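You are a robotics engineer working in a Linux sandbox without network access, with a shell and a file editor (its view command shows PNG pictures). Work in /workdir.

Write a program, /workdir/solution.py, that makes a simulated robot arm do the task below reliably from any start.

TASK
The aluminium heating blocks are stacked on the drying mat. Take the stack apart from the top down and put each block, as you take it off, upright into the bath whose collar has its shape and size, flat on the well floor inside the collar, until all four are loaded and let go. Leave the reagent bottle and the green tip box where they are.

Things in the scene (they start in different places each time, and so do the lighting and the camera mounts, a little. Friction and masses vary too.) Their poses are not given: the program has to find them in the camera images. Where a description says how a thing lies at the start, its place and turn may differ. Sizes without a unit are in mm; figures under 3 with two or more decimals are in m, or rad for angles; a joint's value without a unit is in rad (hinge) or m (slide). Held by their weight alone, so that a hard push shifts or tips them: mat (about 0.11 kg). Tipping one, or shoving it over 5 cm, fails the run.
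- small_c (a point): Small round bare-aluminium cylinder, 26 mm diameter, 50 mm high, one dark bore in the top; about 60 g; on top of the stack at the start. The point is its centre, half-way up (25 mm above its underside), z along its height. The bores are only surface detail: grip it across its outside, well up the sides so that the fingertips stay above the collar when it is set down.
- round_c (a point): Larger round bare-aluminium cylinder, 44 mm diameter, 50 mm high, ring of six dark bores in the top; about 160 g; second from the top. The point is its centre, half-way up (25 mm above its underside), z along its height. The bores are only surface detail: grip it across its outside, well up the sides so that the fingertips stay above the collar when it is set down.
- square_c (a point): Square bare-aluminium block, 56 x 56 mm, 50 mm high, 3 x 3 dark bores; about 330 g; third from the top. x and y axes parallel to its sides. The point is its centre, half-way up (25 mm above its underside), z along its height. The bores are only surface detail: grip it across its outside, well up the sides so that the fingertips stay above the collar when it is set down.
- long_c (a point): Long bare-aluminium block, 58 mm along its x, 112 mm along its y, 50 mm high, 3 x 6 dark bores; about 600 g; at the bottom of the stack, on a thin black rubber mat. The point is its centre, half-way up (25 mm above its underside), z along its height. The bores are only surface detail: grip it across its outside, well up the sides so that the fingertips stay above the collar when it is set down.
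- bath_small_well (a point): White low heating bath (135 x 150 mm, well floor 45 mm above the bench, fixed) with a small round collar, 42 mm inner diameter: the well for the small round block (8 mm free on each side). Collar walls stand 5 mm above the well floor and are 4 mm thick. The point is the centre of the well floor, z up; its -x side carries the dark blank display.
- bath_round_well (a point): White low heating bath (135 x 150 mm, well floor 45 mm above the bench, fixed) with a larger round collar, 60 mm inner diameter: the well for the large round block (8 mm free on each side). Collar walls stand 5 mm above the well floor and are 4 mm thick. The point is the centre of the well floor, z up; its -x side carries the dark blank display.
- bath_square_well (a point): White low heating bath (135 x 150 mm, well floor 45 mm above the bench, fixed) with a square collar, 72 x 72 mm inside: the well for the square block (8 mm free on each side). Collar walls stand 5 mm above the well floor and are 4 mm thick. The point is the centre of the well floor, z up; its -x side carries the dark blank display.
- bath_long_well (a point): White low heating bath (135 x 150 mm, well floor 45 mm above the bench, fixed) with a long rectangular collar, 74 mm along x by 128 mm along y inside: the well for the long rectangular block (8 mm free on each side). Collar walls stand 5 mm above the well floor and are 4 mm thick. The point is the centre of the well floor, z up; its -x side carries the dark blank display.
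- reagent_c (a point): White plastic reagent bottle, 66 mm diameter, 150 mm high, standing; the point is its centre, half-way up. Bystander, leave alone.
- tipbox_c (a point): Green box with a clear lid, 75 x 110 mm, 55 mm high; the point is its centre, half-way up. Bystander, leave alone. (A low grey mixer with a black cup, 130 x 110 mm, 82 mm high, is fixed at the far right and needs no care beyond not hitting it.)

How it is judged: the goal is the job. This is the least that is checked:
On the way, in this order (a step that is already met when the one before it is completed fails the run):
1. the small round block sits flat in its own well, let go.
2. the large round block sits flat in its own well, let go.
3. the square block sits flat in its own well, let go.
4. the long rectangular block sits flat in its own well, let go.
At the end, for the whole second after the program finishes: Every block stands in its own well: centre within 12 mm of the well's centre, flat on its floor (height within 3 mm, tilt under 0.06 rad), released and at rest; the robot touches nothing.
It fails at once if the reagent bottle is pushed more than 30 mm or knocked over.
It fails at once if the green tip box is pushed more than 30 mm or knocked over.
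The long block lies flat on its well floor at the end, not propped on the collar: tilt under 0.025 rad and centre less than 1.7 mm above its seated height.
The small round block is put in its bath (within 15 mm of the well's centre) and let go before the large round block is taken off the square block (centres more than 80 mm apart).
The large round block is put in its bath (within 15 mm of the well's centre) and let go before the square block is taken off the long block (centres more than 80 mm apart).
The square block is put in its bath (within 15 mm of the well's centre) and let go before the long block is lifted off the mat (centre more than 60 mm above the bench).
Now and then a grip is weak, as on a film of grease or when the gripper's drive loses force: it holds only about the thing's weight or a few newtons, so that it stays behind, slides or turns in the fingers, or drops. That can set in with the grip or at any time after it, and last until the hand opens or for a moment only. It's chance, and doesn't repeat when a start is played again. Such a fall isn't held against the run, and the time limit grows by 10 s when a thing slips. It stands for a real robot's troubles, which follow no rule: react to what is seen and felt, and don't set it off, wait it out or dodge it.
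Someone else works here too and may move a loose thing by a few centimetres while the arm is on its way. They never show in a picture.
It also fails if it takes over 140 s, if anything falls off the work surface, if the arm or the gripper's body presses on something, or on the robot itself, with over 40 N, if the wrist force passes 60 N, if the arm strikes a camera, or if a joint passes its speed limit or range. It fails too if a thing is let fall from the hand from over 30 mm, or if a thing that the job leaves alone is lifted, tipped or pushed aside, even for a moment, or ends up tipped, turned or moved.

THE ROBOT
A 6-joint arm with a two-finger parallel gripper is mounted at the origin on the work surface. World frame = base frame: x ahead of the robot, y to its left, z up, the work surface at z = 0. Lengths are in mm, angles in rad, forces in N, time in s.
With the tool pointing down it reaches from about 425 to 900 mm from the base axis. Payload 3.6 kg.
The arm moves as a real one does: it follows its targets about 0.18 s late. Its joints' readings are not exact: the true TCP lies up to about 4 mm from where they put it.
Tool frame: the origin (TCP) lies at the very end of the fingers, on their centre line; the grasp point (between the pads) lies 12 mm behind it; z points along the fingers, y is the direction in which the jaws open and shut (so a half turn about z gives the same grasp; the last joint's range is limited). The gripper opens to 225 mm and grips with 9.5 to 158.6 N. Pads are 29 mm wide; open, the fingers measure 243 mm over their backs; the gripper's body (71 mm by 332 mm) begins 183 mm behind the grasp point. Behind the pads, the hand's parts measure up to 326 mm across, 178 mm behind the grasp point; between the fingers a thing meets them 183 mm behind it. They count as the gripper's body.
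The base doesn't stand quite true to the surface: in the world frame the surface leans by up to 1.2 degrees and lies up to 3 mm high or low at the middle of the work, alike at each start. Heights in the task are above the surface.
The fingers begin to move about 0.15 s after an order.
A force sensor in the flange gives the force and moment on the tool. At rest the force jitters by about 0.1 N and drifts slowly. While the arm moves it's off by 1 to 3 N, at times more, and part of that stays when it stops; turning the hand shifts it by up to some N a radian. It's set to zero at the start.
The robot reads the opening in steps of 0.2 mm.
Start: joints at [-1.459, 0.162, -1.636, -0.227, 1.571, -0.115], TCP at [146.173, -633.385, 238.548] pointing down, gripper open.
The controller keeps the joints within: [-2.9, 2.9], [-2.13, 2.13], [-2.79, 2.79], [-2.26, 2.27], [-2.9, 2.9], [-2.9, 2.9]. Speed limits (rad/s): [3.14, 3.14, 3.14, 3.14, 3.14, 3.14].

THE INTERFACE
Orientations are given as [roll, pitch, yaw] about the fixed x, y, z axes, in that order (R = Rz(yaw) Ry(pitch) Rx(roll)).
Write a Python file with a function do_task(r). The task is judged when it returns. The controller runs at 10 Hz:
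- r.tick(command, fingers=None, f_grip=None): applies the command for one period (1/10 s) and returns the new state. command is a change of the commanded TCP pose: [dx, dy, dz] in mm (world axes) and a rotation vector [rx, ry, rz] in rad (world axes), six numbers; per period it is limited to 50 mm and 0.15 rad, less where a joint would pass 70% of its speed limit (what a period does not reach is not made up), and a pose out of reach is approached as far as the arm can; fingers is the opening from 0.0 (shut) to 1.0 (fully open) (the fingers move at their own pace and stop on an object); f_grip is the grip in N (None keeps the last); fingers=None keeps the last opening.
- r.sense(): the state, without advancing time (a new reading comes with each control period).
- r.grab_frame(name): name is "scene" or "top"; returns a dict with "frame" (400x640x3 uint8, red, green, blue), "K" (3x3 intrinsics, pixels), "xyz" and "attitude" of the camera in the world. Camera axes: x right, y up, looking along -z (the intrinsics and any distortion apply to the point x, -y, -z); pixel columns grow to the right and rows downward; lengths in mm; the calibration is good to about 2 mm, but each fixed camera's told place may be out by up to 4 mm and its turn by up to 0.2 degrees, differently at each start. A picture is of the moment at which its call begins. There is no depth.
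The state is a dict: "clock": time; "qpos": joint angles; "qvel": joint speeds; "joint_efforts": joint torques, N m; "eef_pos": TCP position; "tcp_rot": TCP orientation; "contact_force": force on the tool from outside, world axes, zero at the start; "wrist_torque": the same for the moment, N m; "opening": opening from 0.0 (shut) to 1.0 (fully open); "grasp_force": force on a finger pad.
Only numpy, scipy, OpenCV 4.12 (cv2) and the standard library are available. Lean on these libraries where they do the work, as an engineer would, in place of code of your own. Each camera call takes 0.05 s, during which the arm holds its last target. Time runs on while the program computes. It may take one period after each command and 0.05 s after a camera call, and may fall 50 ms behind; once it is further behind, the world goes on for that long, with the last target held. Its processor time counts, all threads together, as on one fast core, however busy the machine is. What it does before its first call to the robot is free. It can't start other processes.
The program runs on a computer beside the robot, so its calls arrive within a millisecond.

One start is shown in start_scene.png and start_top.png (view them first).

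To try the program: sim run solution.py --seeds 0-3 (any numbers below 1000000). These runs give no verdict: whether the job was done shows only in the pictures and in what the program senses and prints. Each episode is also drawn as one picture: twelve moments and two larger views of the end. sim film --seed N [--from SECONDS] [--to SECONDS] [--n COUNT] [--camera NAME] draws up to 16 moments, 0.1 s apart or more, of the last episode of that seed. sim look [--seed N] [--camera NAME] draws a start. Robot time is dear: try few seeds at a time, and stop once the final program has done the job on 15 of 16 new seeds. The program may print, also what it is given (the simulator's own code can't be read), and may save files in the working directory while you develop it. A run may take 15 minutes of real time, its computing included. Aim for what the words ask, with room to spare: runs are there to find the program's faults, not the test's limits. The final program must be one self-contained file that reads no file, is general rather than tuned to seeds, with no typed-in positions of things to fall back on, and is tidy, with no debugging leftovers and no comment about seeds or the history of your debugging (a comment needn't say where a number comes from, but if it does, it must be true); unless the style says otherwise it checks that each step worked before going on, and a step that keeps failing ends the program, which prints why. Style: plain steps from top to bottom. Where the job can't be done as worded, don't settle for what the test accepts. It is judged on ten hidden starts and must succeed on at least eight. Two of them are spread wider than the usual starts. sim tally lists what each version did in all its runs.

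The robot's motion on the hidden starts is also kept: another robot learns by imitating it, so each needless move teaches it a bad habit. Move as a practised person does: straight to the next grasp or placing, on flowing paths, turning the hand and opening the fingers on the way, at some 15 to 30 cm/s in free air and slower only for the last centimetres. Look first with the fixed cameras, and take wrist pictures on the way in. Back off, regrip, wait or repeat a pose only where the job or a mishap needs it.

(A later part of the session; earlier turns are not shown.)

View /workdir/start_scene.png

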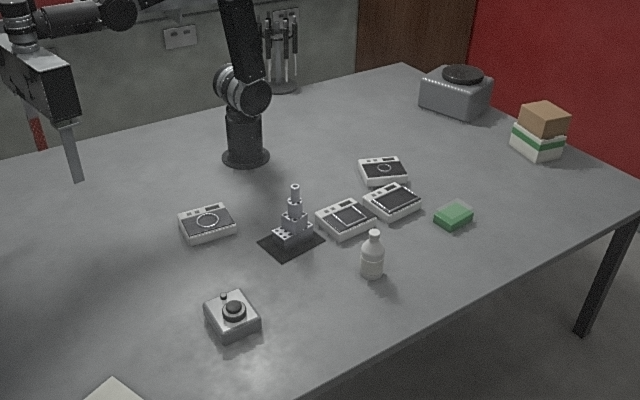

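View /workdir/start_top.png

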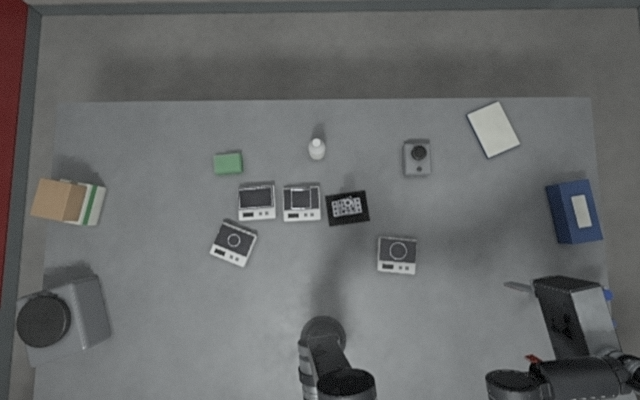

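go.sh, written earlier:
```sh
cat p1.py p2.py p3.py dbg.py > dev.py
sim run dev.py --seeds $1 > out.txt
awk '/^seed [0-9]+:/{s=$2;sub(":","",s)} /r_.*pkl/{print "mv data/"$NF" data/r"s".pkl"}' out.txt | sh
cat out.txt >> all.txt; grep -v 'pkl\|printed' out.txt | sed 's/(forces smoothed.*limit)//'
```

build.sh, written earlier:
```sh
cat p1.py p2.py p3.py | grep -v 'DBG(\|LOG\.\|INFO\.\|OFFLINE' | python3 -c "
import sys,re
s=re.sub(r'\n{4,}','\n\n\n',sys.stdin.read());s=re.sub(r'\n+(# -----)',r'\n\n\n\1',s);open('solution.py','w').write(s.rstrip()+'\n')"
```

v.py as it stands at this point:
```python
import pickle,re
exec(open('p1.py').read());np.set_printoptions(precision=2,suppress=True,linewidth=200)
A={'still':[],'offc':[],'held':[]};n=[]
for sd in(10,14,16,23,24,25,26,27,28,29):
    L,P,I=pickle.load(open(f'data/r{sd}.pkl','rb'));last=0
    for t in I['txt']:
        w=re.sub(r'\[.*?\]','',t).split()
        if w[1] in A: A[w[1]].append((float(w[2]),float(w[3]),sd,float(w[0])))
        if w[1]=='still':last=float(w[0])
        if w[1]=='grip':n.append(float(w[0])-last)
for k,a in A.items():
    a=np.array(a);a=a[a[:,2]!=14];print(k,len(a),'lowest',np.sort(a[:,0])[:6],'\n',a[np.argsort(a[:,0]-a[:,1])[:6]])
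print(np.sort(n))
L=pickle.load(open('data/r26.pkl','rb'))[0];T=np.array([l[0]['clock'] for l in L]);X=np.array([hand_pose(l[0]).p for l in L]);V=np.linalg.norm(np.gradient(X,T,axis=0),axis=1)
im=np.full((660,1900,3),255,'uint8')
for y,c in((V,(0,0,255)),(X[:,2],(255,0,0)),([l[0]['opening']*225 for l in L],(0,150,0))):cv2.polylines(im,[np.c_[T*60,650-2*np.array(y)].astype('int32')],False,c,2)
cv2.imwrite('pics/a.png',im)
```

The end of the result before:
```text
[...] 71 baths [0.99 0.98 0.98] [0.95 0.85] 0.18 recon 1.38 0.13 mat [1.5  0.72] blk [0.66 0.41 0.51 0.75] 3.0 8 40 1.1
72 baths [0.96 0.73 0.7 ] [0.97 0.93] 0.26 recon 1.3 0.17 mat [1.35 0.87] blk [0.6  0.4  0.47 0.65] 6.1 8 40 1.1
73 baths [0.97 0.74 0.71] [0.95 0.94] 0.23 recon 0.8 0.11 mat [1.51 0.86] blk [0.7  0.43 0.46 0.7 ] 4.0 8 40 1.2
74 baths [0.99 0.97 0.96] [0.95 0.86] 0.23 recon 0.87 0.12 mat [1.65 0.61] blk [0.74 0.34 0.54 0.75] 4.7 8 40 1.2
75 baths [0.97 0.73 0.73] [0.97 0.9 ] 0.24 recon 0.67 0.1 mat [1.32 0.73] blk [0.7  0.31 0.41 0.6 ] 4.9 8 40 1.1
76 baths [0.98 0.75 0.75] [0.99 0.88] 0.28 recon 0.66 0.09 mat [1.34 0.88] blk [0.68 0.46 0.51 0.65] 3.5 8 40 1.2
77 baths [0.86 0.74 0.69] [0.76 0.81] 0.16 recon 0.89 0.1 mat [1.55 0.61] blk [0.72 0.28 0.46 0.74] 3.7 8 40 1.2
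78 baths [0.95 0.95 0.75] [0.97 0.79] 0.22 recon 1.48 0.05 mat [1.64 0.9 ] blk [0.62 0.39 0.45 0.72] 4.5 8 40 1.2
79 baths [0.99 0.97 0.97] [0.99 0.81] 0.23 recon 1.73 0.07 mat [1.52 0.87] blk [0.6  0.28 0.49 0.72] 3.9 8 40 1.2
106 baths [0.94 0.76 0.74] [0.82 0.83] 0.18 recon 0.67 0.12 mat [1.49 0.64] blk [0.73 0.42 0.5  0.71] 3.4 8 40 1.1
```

```bash
cd /workdir; sh build.sh; sh go.sh 106; sh go.sh 34; python3 -c "
import pickle
print(*[t for t in pickle.load(open('data/r34.pkl','rb'))[2]['txt'] if 'still' in t or 'grip' in t][4:13],sep='\n')"
```

```text
seed 106: ran (31.64 s, 1.14 s of it while the program computed)
  peaks : {'wrist_N': 13.77, 'joint_speed': 0.39}
    recon 0.67 0.12
    9.19   touch [-0.12  0.44 -0.02] [-1.54  4.93]
    9.39   SEATED? small round block 0.56 [0.47 0.17] 0.5
    16.29   touch [ 0.21 -0.52  0.05] [-2.38  3.7 ]
    16.49   SEATED? large round block 0.64 [ 0.16 -0.47] 0.5
    23.34   touch [ 0.98 -0.57 -0.  ] [1.49 9.05]
    23.54   SEATED? square block 0.55 [2.04 0.09] 2.32
    29.14   touch [ 1.25 -0.39 -0.01] [-2.73 10.28]
    29.34   SEATED? long block 0.69 [ 1.5  -0.28] 1.92
    All four blocks are in their wells.
seed 106 drawn, picture: /workdir/pics/film_121_106.png
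1 run
seed 34: ran (31.37 s, 1.07 s of it while the program computed)
  peaks : {'wrist_N': 25.73, 'joint_speed': 0.26}
    recon 0.39 0.04
    8.32   touch [ 0.17 -0.14 -0.06] [-0.11  5.54]
    8.52   SEATED? small round block 0.64 [1.38 0.17] 1.39
    15.62   touch [ 0.17 -0.13 -0.04] [-1.84  3.85]
    15.82   SEATED? large round block 0.45 [ 2.24 -1.95] 2.97
    22.32   touch [ 1.01 -0.85  3.33] [-3.67  3.65]
    22.52   SEATED? square block 0.77 [-0.38 -0.19] 0.38
    28.87   touch [ 0.64 -1.24 -0.  ] [-2.5   5.89]
    29.07   SEATED? long block 0.81 [ 0.55 -1.28] 1.49
    All four blocks are in their wells.
seed 34 drawn, picture: /workdir/pics/film_122_34.png
1 run
4.17   still 0.45 0.45 [0. 0. 0.] 0.81
5.12   grip 25.68 0.35 [3.1  0.63 0.  ] [ 0.   -0.   -1.05]
9.62   still 0.46 0.19 [-7.7  4.   0. ] 1.0
9.87   still 0.46 0.46 [0. 0. 0.] 1.0
10.12   still 0.45 0.45 [0. 0. 0.] 1.0
10.37   still 0.46 0.46 [0. 0. 0.] 1.0
10.62   still 0.46 0.45 [0.  0.7 0. ] 1.0
11.67   grip 43.65 0.51 [ 0.3   2.48 -0.  ] [ 0.   -0.   -1.05]
17.72   still 0.68 0.67 [-0.5  0.   0. ] 1.0
```

```bash
cd /workdir; python3 -c "
import pickle,numpy as np
L=pickle.load(open('data/r34.pkl','rb'))[0]
for l in sorted(L,key=lambda l:-np.linalg.norm(l[0]['contact_force']))[:3]:print(l[0]['clock'],l[0]['contact_force'],l[0]['grasp_force'])"
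for r in 200-207 208-215; do sim run solution.py --seeds $r | sed 's/(forces smoothed.*limit)//' | grep -v 'printed\|drawn'; done
python3 -c "
import cv2,glob,numpy as np
T=[]
for s in range(200,216):
    im=cv2.imread(glob.glob(f'pics/film_*_{s}.png')[0])[820:1020,700:1040];im=cv2.resize(im,(490,290),interpolation=2);cv2.putText(im,str(s),(4,18),0,.6,(0,255,255));T.append(im)
cv2.imwrite('pics/a.png',np.vstack([np.hstack(T[i:i+4]) for i in range(0,16,4)]))"; sim tally | tail -4
```

View /workdir/pics/a.png

```text
25.5667 [-12.75090712   5.5408707   21.53948871] 18.975797295570374
25.3667 [-6.19461708  1.02494812 11.79266273] 19.448501765727997
25.7667 [ -1.56661812   0.93738085 -10.15208935] 18.951165676116943
seed 200: ran (34.68 s, 1.12 s of it while the program computed)
  peaks : {'wrist_N': 12.0, 'joint_speed': 0.39}
    All four blocks are in their wells.
seed 201: ran (33.57 s, 1.12 s of it while the program computed)
  peaks : {'wrist_N': 10.76, 'joint_speed': 0.43}
    All four blocks are in their wells.
seed 202: ran (39.4 s, 5.75 s of it while the program computed)
  peaks : {'wrist_N': 16.94, 'joint_speed': 0.46}
    The long block has slipped from the fingers.
    All four blocks are in their wells.
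seed 203: ran (32.69 s, 1.24 s of it while the program computed)
  peaks : {'wrist_N': 15.17, 'joint_speed': 0.23}
    All four blocks are in their wells.
seed 204: ran (32.17 s, 1.12 s of it while the program computed)
  peaks : {'wrist_N': 12.26, 'joint_speed': 0.23}
    All four blocks are in their wells.
seed 205: ran (38.04 s, 1.54 s of it while the program computed)
  peaks : {'wrist_N': 11.98, 'joint_speed': 0.34}
    The square block has slipped from the fingers.
    All four blocks are in their wells.
seed 206: ran (34.27 s, 1.12 s of it while the program computed)
  peaks : {'wrist_N': 13.97, 'joint_speed': 0.22}
    All four blocks are in their wells.
seed 207: ran (31.73 s, 1.13 s of it while the program computed)
  peaks : {'wrist_N': 16.38, 'joint_speed': 0.34}
    All four blocks are in their wells.
8 run
seed 208: ran (38.58 s, 1.18 s of it while the program computed)
  peaks : {'wrist_N': 10.47, 'joint_speed': 0.37}
    All four blocks are in their wells.
seed 209: ran (30.22 s, 1.17 s of it while the program computed)
  peaks : {'wrist_N': 13.96, 'joint_speed': 0.27}
    All four blocks are in their wells.
seed 210: ran (30.47 s, 1.12 s of it while the program computed)
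  peaks : {'wrist_N': 11.75, 'joint_speed': 0.42}
    All four blocks are in their wells.
seed 211: ran (29.74 s, 1.09 s of it while the program computed)
  peaks : {'wrist_N': 22.45, 'joint_speed': 0.27}
    All four blocks are in their wells.
seed 212: ran (38.07 s, 1.17 s of it while the program computed)
  peaks : {'wrist_N': 14.84, 'joint_speed': 0.21}
    All four blocks are in their wells.
seed 213: ran (38.4 s, 1.65 s of it while the program computed)
  peaks : {'wrist_N': 13.55, 'joint_speed': 0.42}
    The square block has slipped from the fingers.
    All four blocks are in their wells.
seed 214: ran (34.85 s, 1.15 s of it while the program computed)
  peaks : {'wrist_N': 12.3, 'joint_speed': 0.48}
    All four blocks are in their wells.
seed 215: ran (40.48 s, 2.33 s of it while the program computed)
  peaks : {'wrist_N': 12.41, 'joint_speed': 0.4}
    The small round block has slipped from the fingers.
    The large round block has slipped from the fingers.
    All four blocks are in their wells.
8 run
version 12, solution.py: 8 runs, on seeds 100-107; peak wrist force 16 N, highest fall 20 mm, largest shift of a thing to be left alone 0 mm
version 13, dev.py: 1 runs, on seeds 106; peak wrist force 10 N, highest fall 20 mm, largest shift of a thing to be left alone 0 mm
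version 14, dev.py: 2 runs, on seeds 34,106; peak wrist force 26 N, highest fall 0 mm, largest shift of a thing to be left alone 0 mm
version 15, solution.py as it stands: 16 runs, on seeds 200-215; peak wrist force 22 N, highest fall 3 mm, largest shift of a thing to be left alone 0 mm
```

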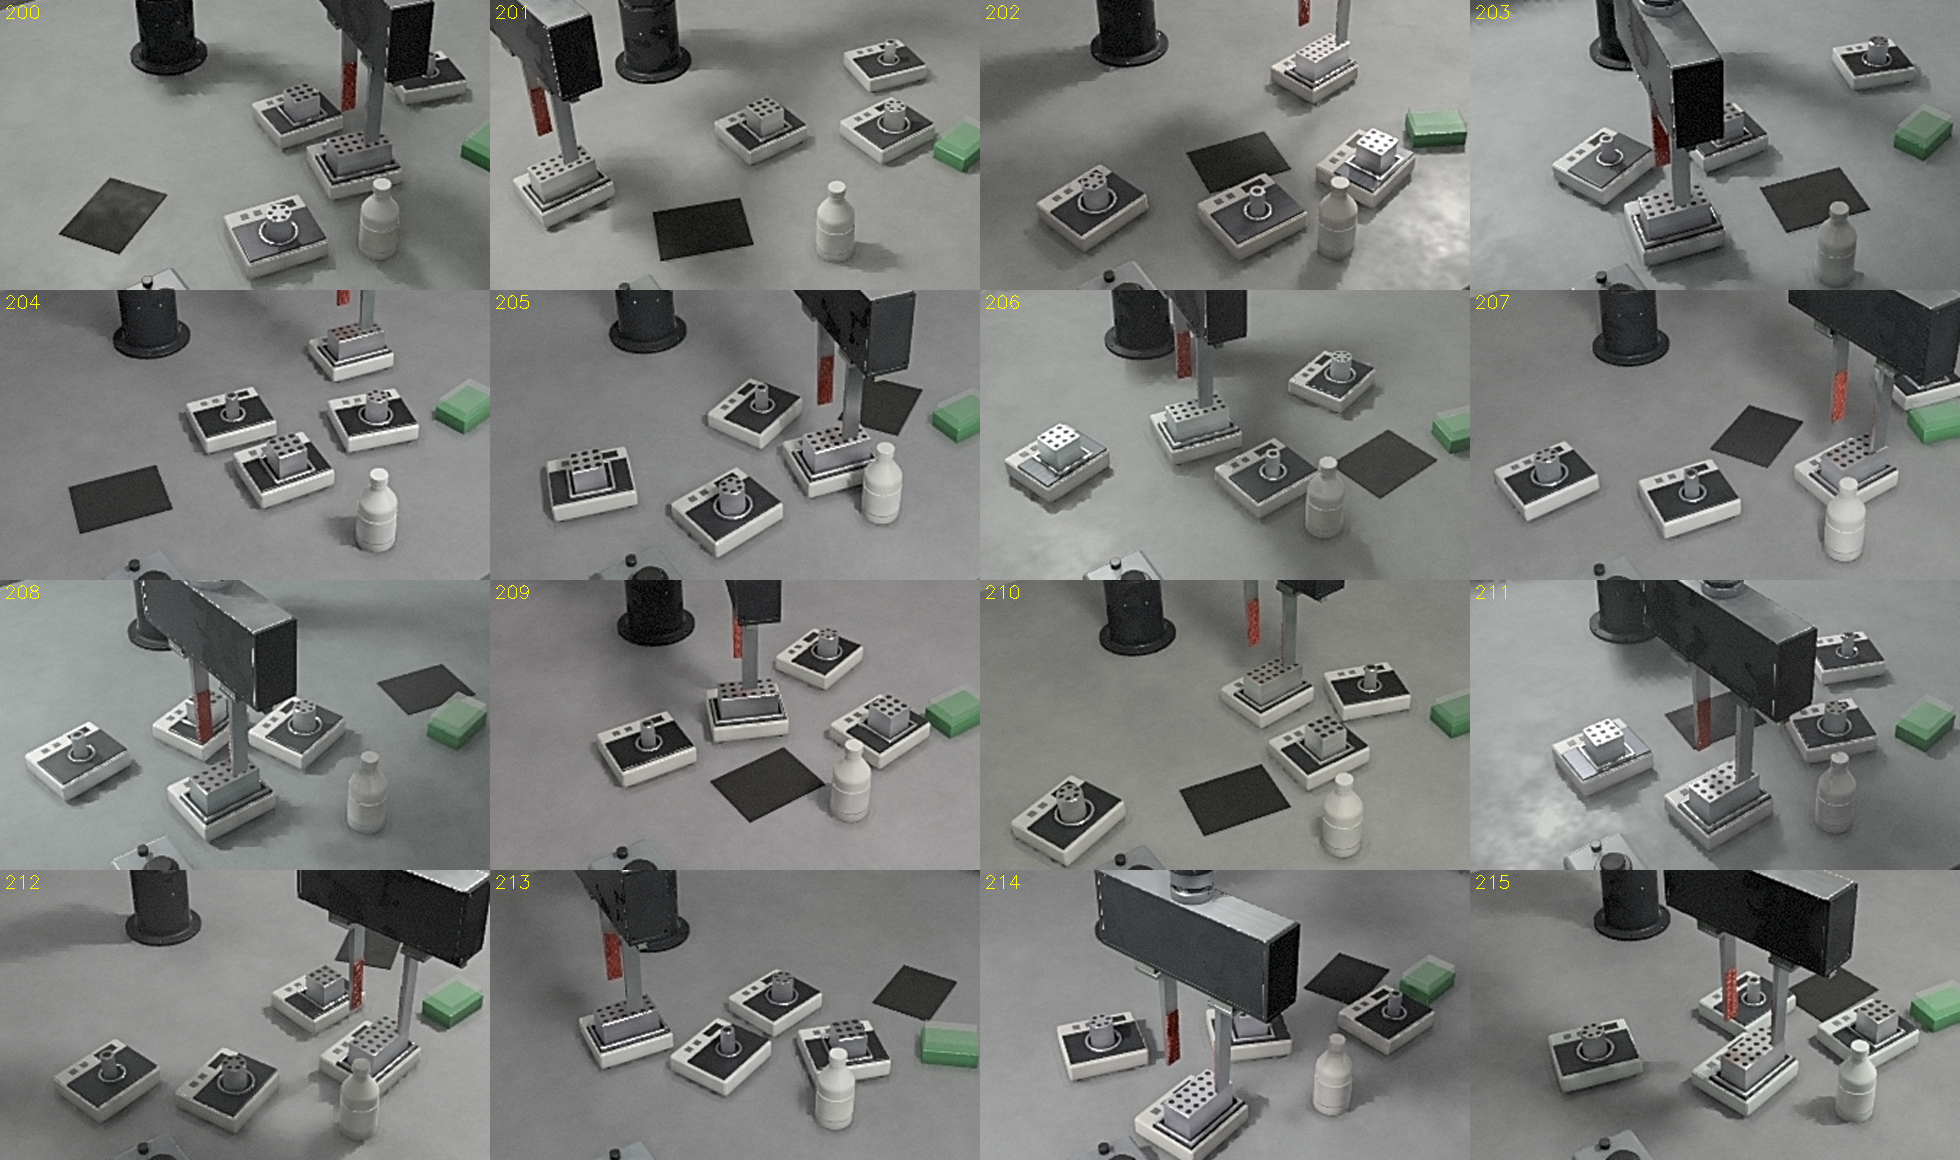

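```bash
cd /workdir; sim film --seed 202 --from 30.4 --to 33.4 --n 12; cp $(ls -t pics/part* | head -1) pics/b.png; grep -nE 'DBG|LOG|INFO|OFFLINE|seed|open\(|pickle' solution.py; head -40 solution.py; sim tally | tail -1
```

View /workdir/pics/b.png

```text
picture: /workdir/pics/part_3_202.png
"""Unstack four heating blocks and set each one into the bath whose collar fits it.

All poses are in the bench frame (z = 0 on the bench), in mm and rad. Things are found by
matching the edges of their known shapes against the pictures of the two fixed cameras.
"""
from collections import namedtuple
from copy import copy
from itertools import product

import cv2
import numpy as np
from scipy.ndimage import gaussian_filter1d, map_coordinates
from scipy.optimize import least_squares, linear_sum_assignment
from scipy.spatial.transform import Rotation

cv2.setNumThreads(1)

# The bench's lean and height in the robot's base frame, measured by touching it.
BENCH_ROT = Rotation.from_rotvec([0.0186, 0.0028, 0.0]).as_matrix()
BENCH_POS = np.array([0.0, 0.0, 0.1])

Pose = namedtuple("Pose", "p R")
Box = namedtuple("Box", "p R half")
# half: half sizes; bores: their centres on the top; weight and grip in N. The grips are light, so that a
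# block which meets something slides in the fingers before the wrist is overloaded.
Block = namedtuple("Block", "name round half bores bore_radius weight grip")


def grid(xs, ys, zs=(0.0,)):
    return np.stack(np.meshgrid(xs, ys, zs, indexing="ij"), -1).reshape(-1, 3).astype(float)


def spread(reach, step):
    count = int(round(reach / step))
    return step * np.arange(-count, count + 1)


SIXTHS = np.arange(6) * np.pi / 3
SMALL = Block("small round block", True, (13, 13, 25), grid([0], [0]), 6.0, 0.6, 15.0)
ROUND = Block("large round block", True, (22, 22, 25),
version 15, solution.py as it stands: 16 runs, on seeds 200-215; peak wrist force 22 N, highest fall 3 mm, largest shift of a thing to be left alone 0 mm
```

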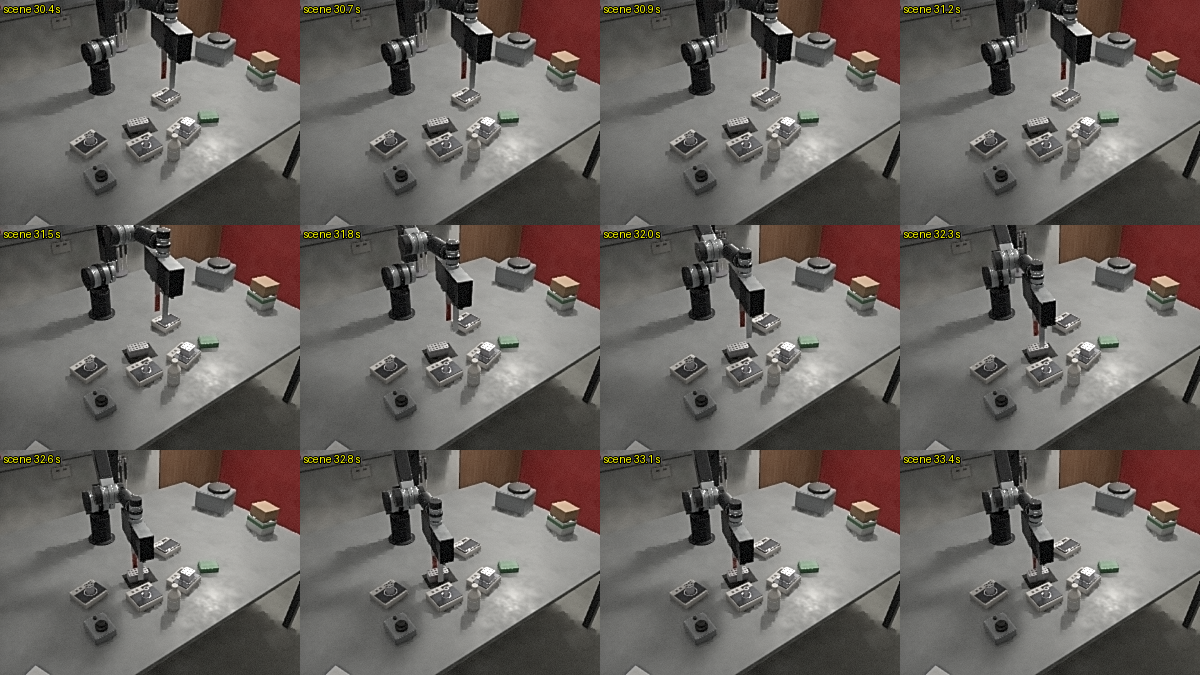

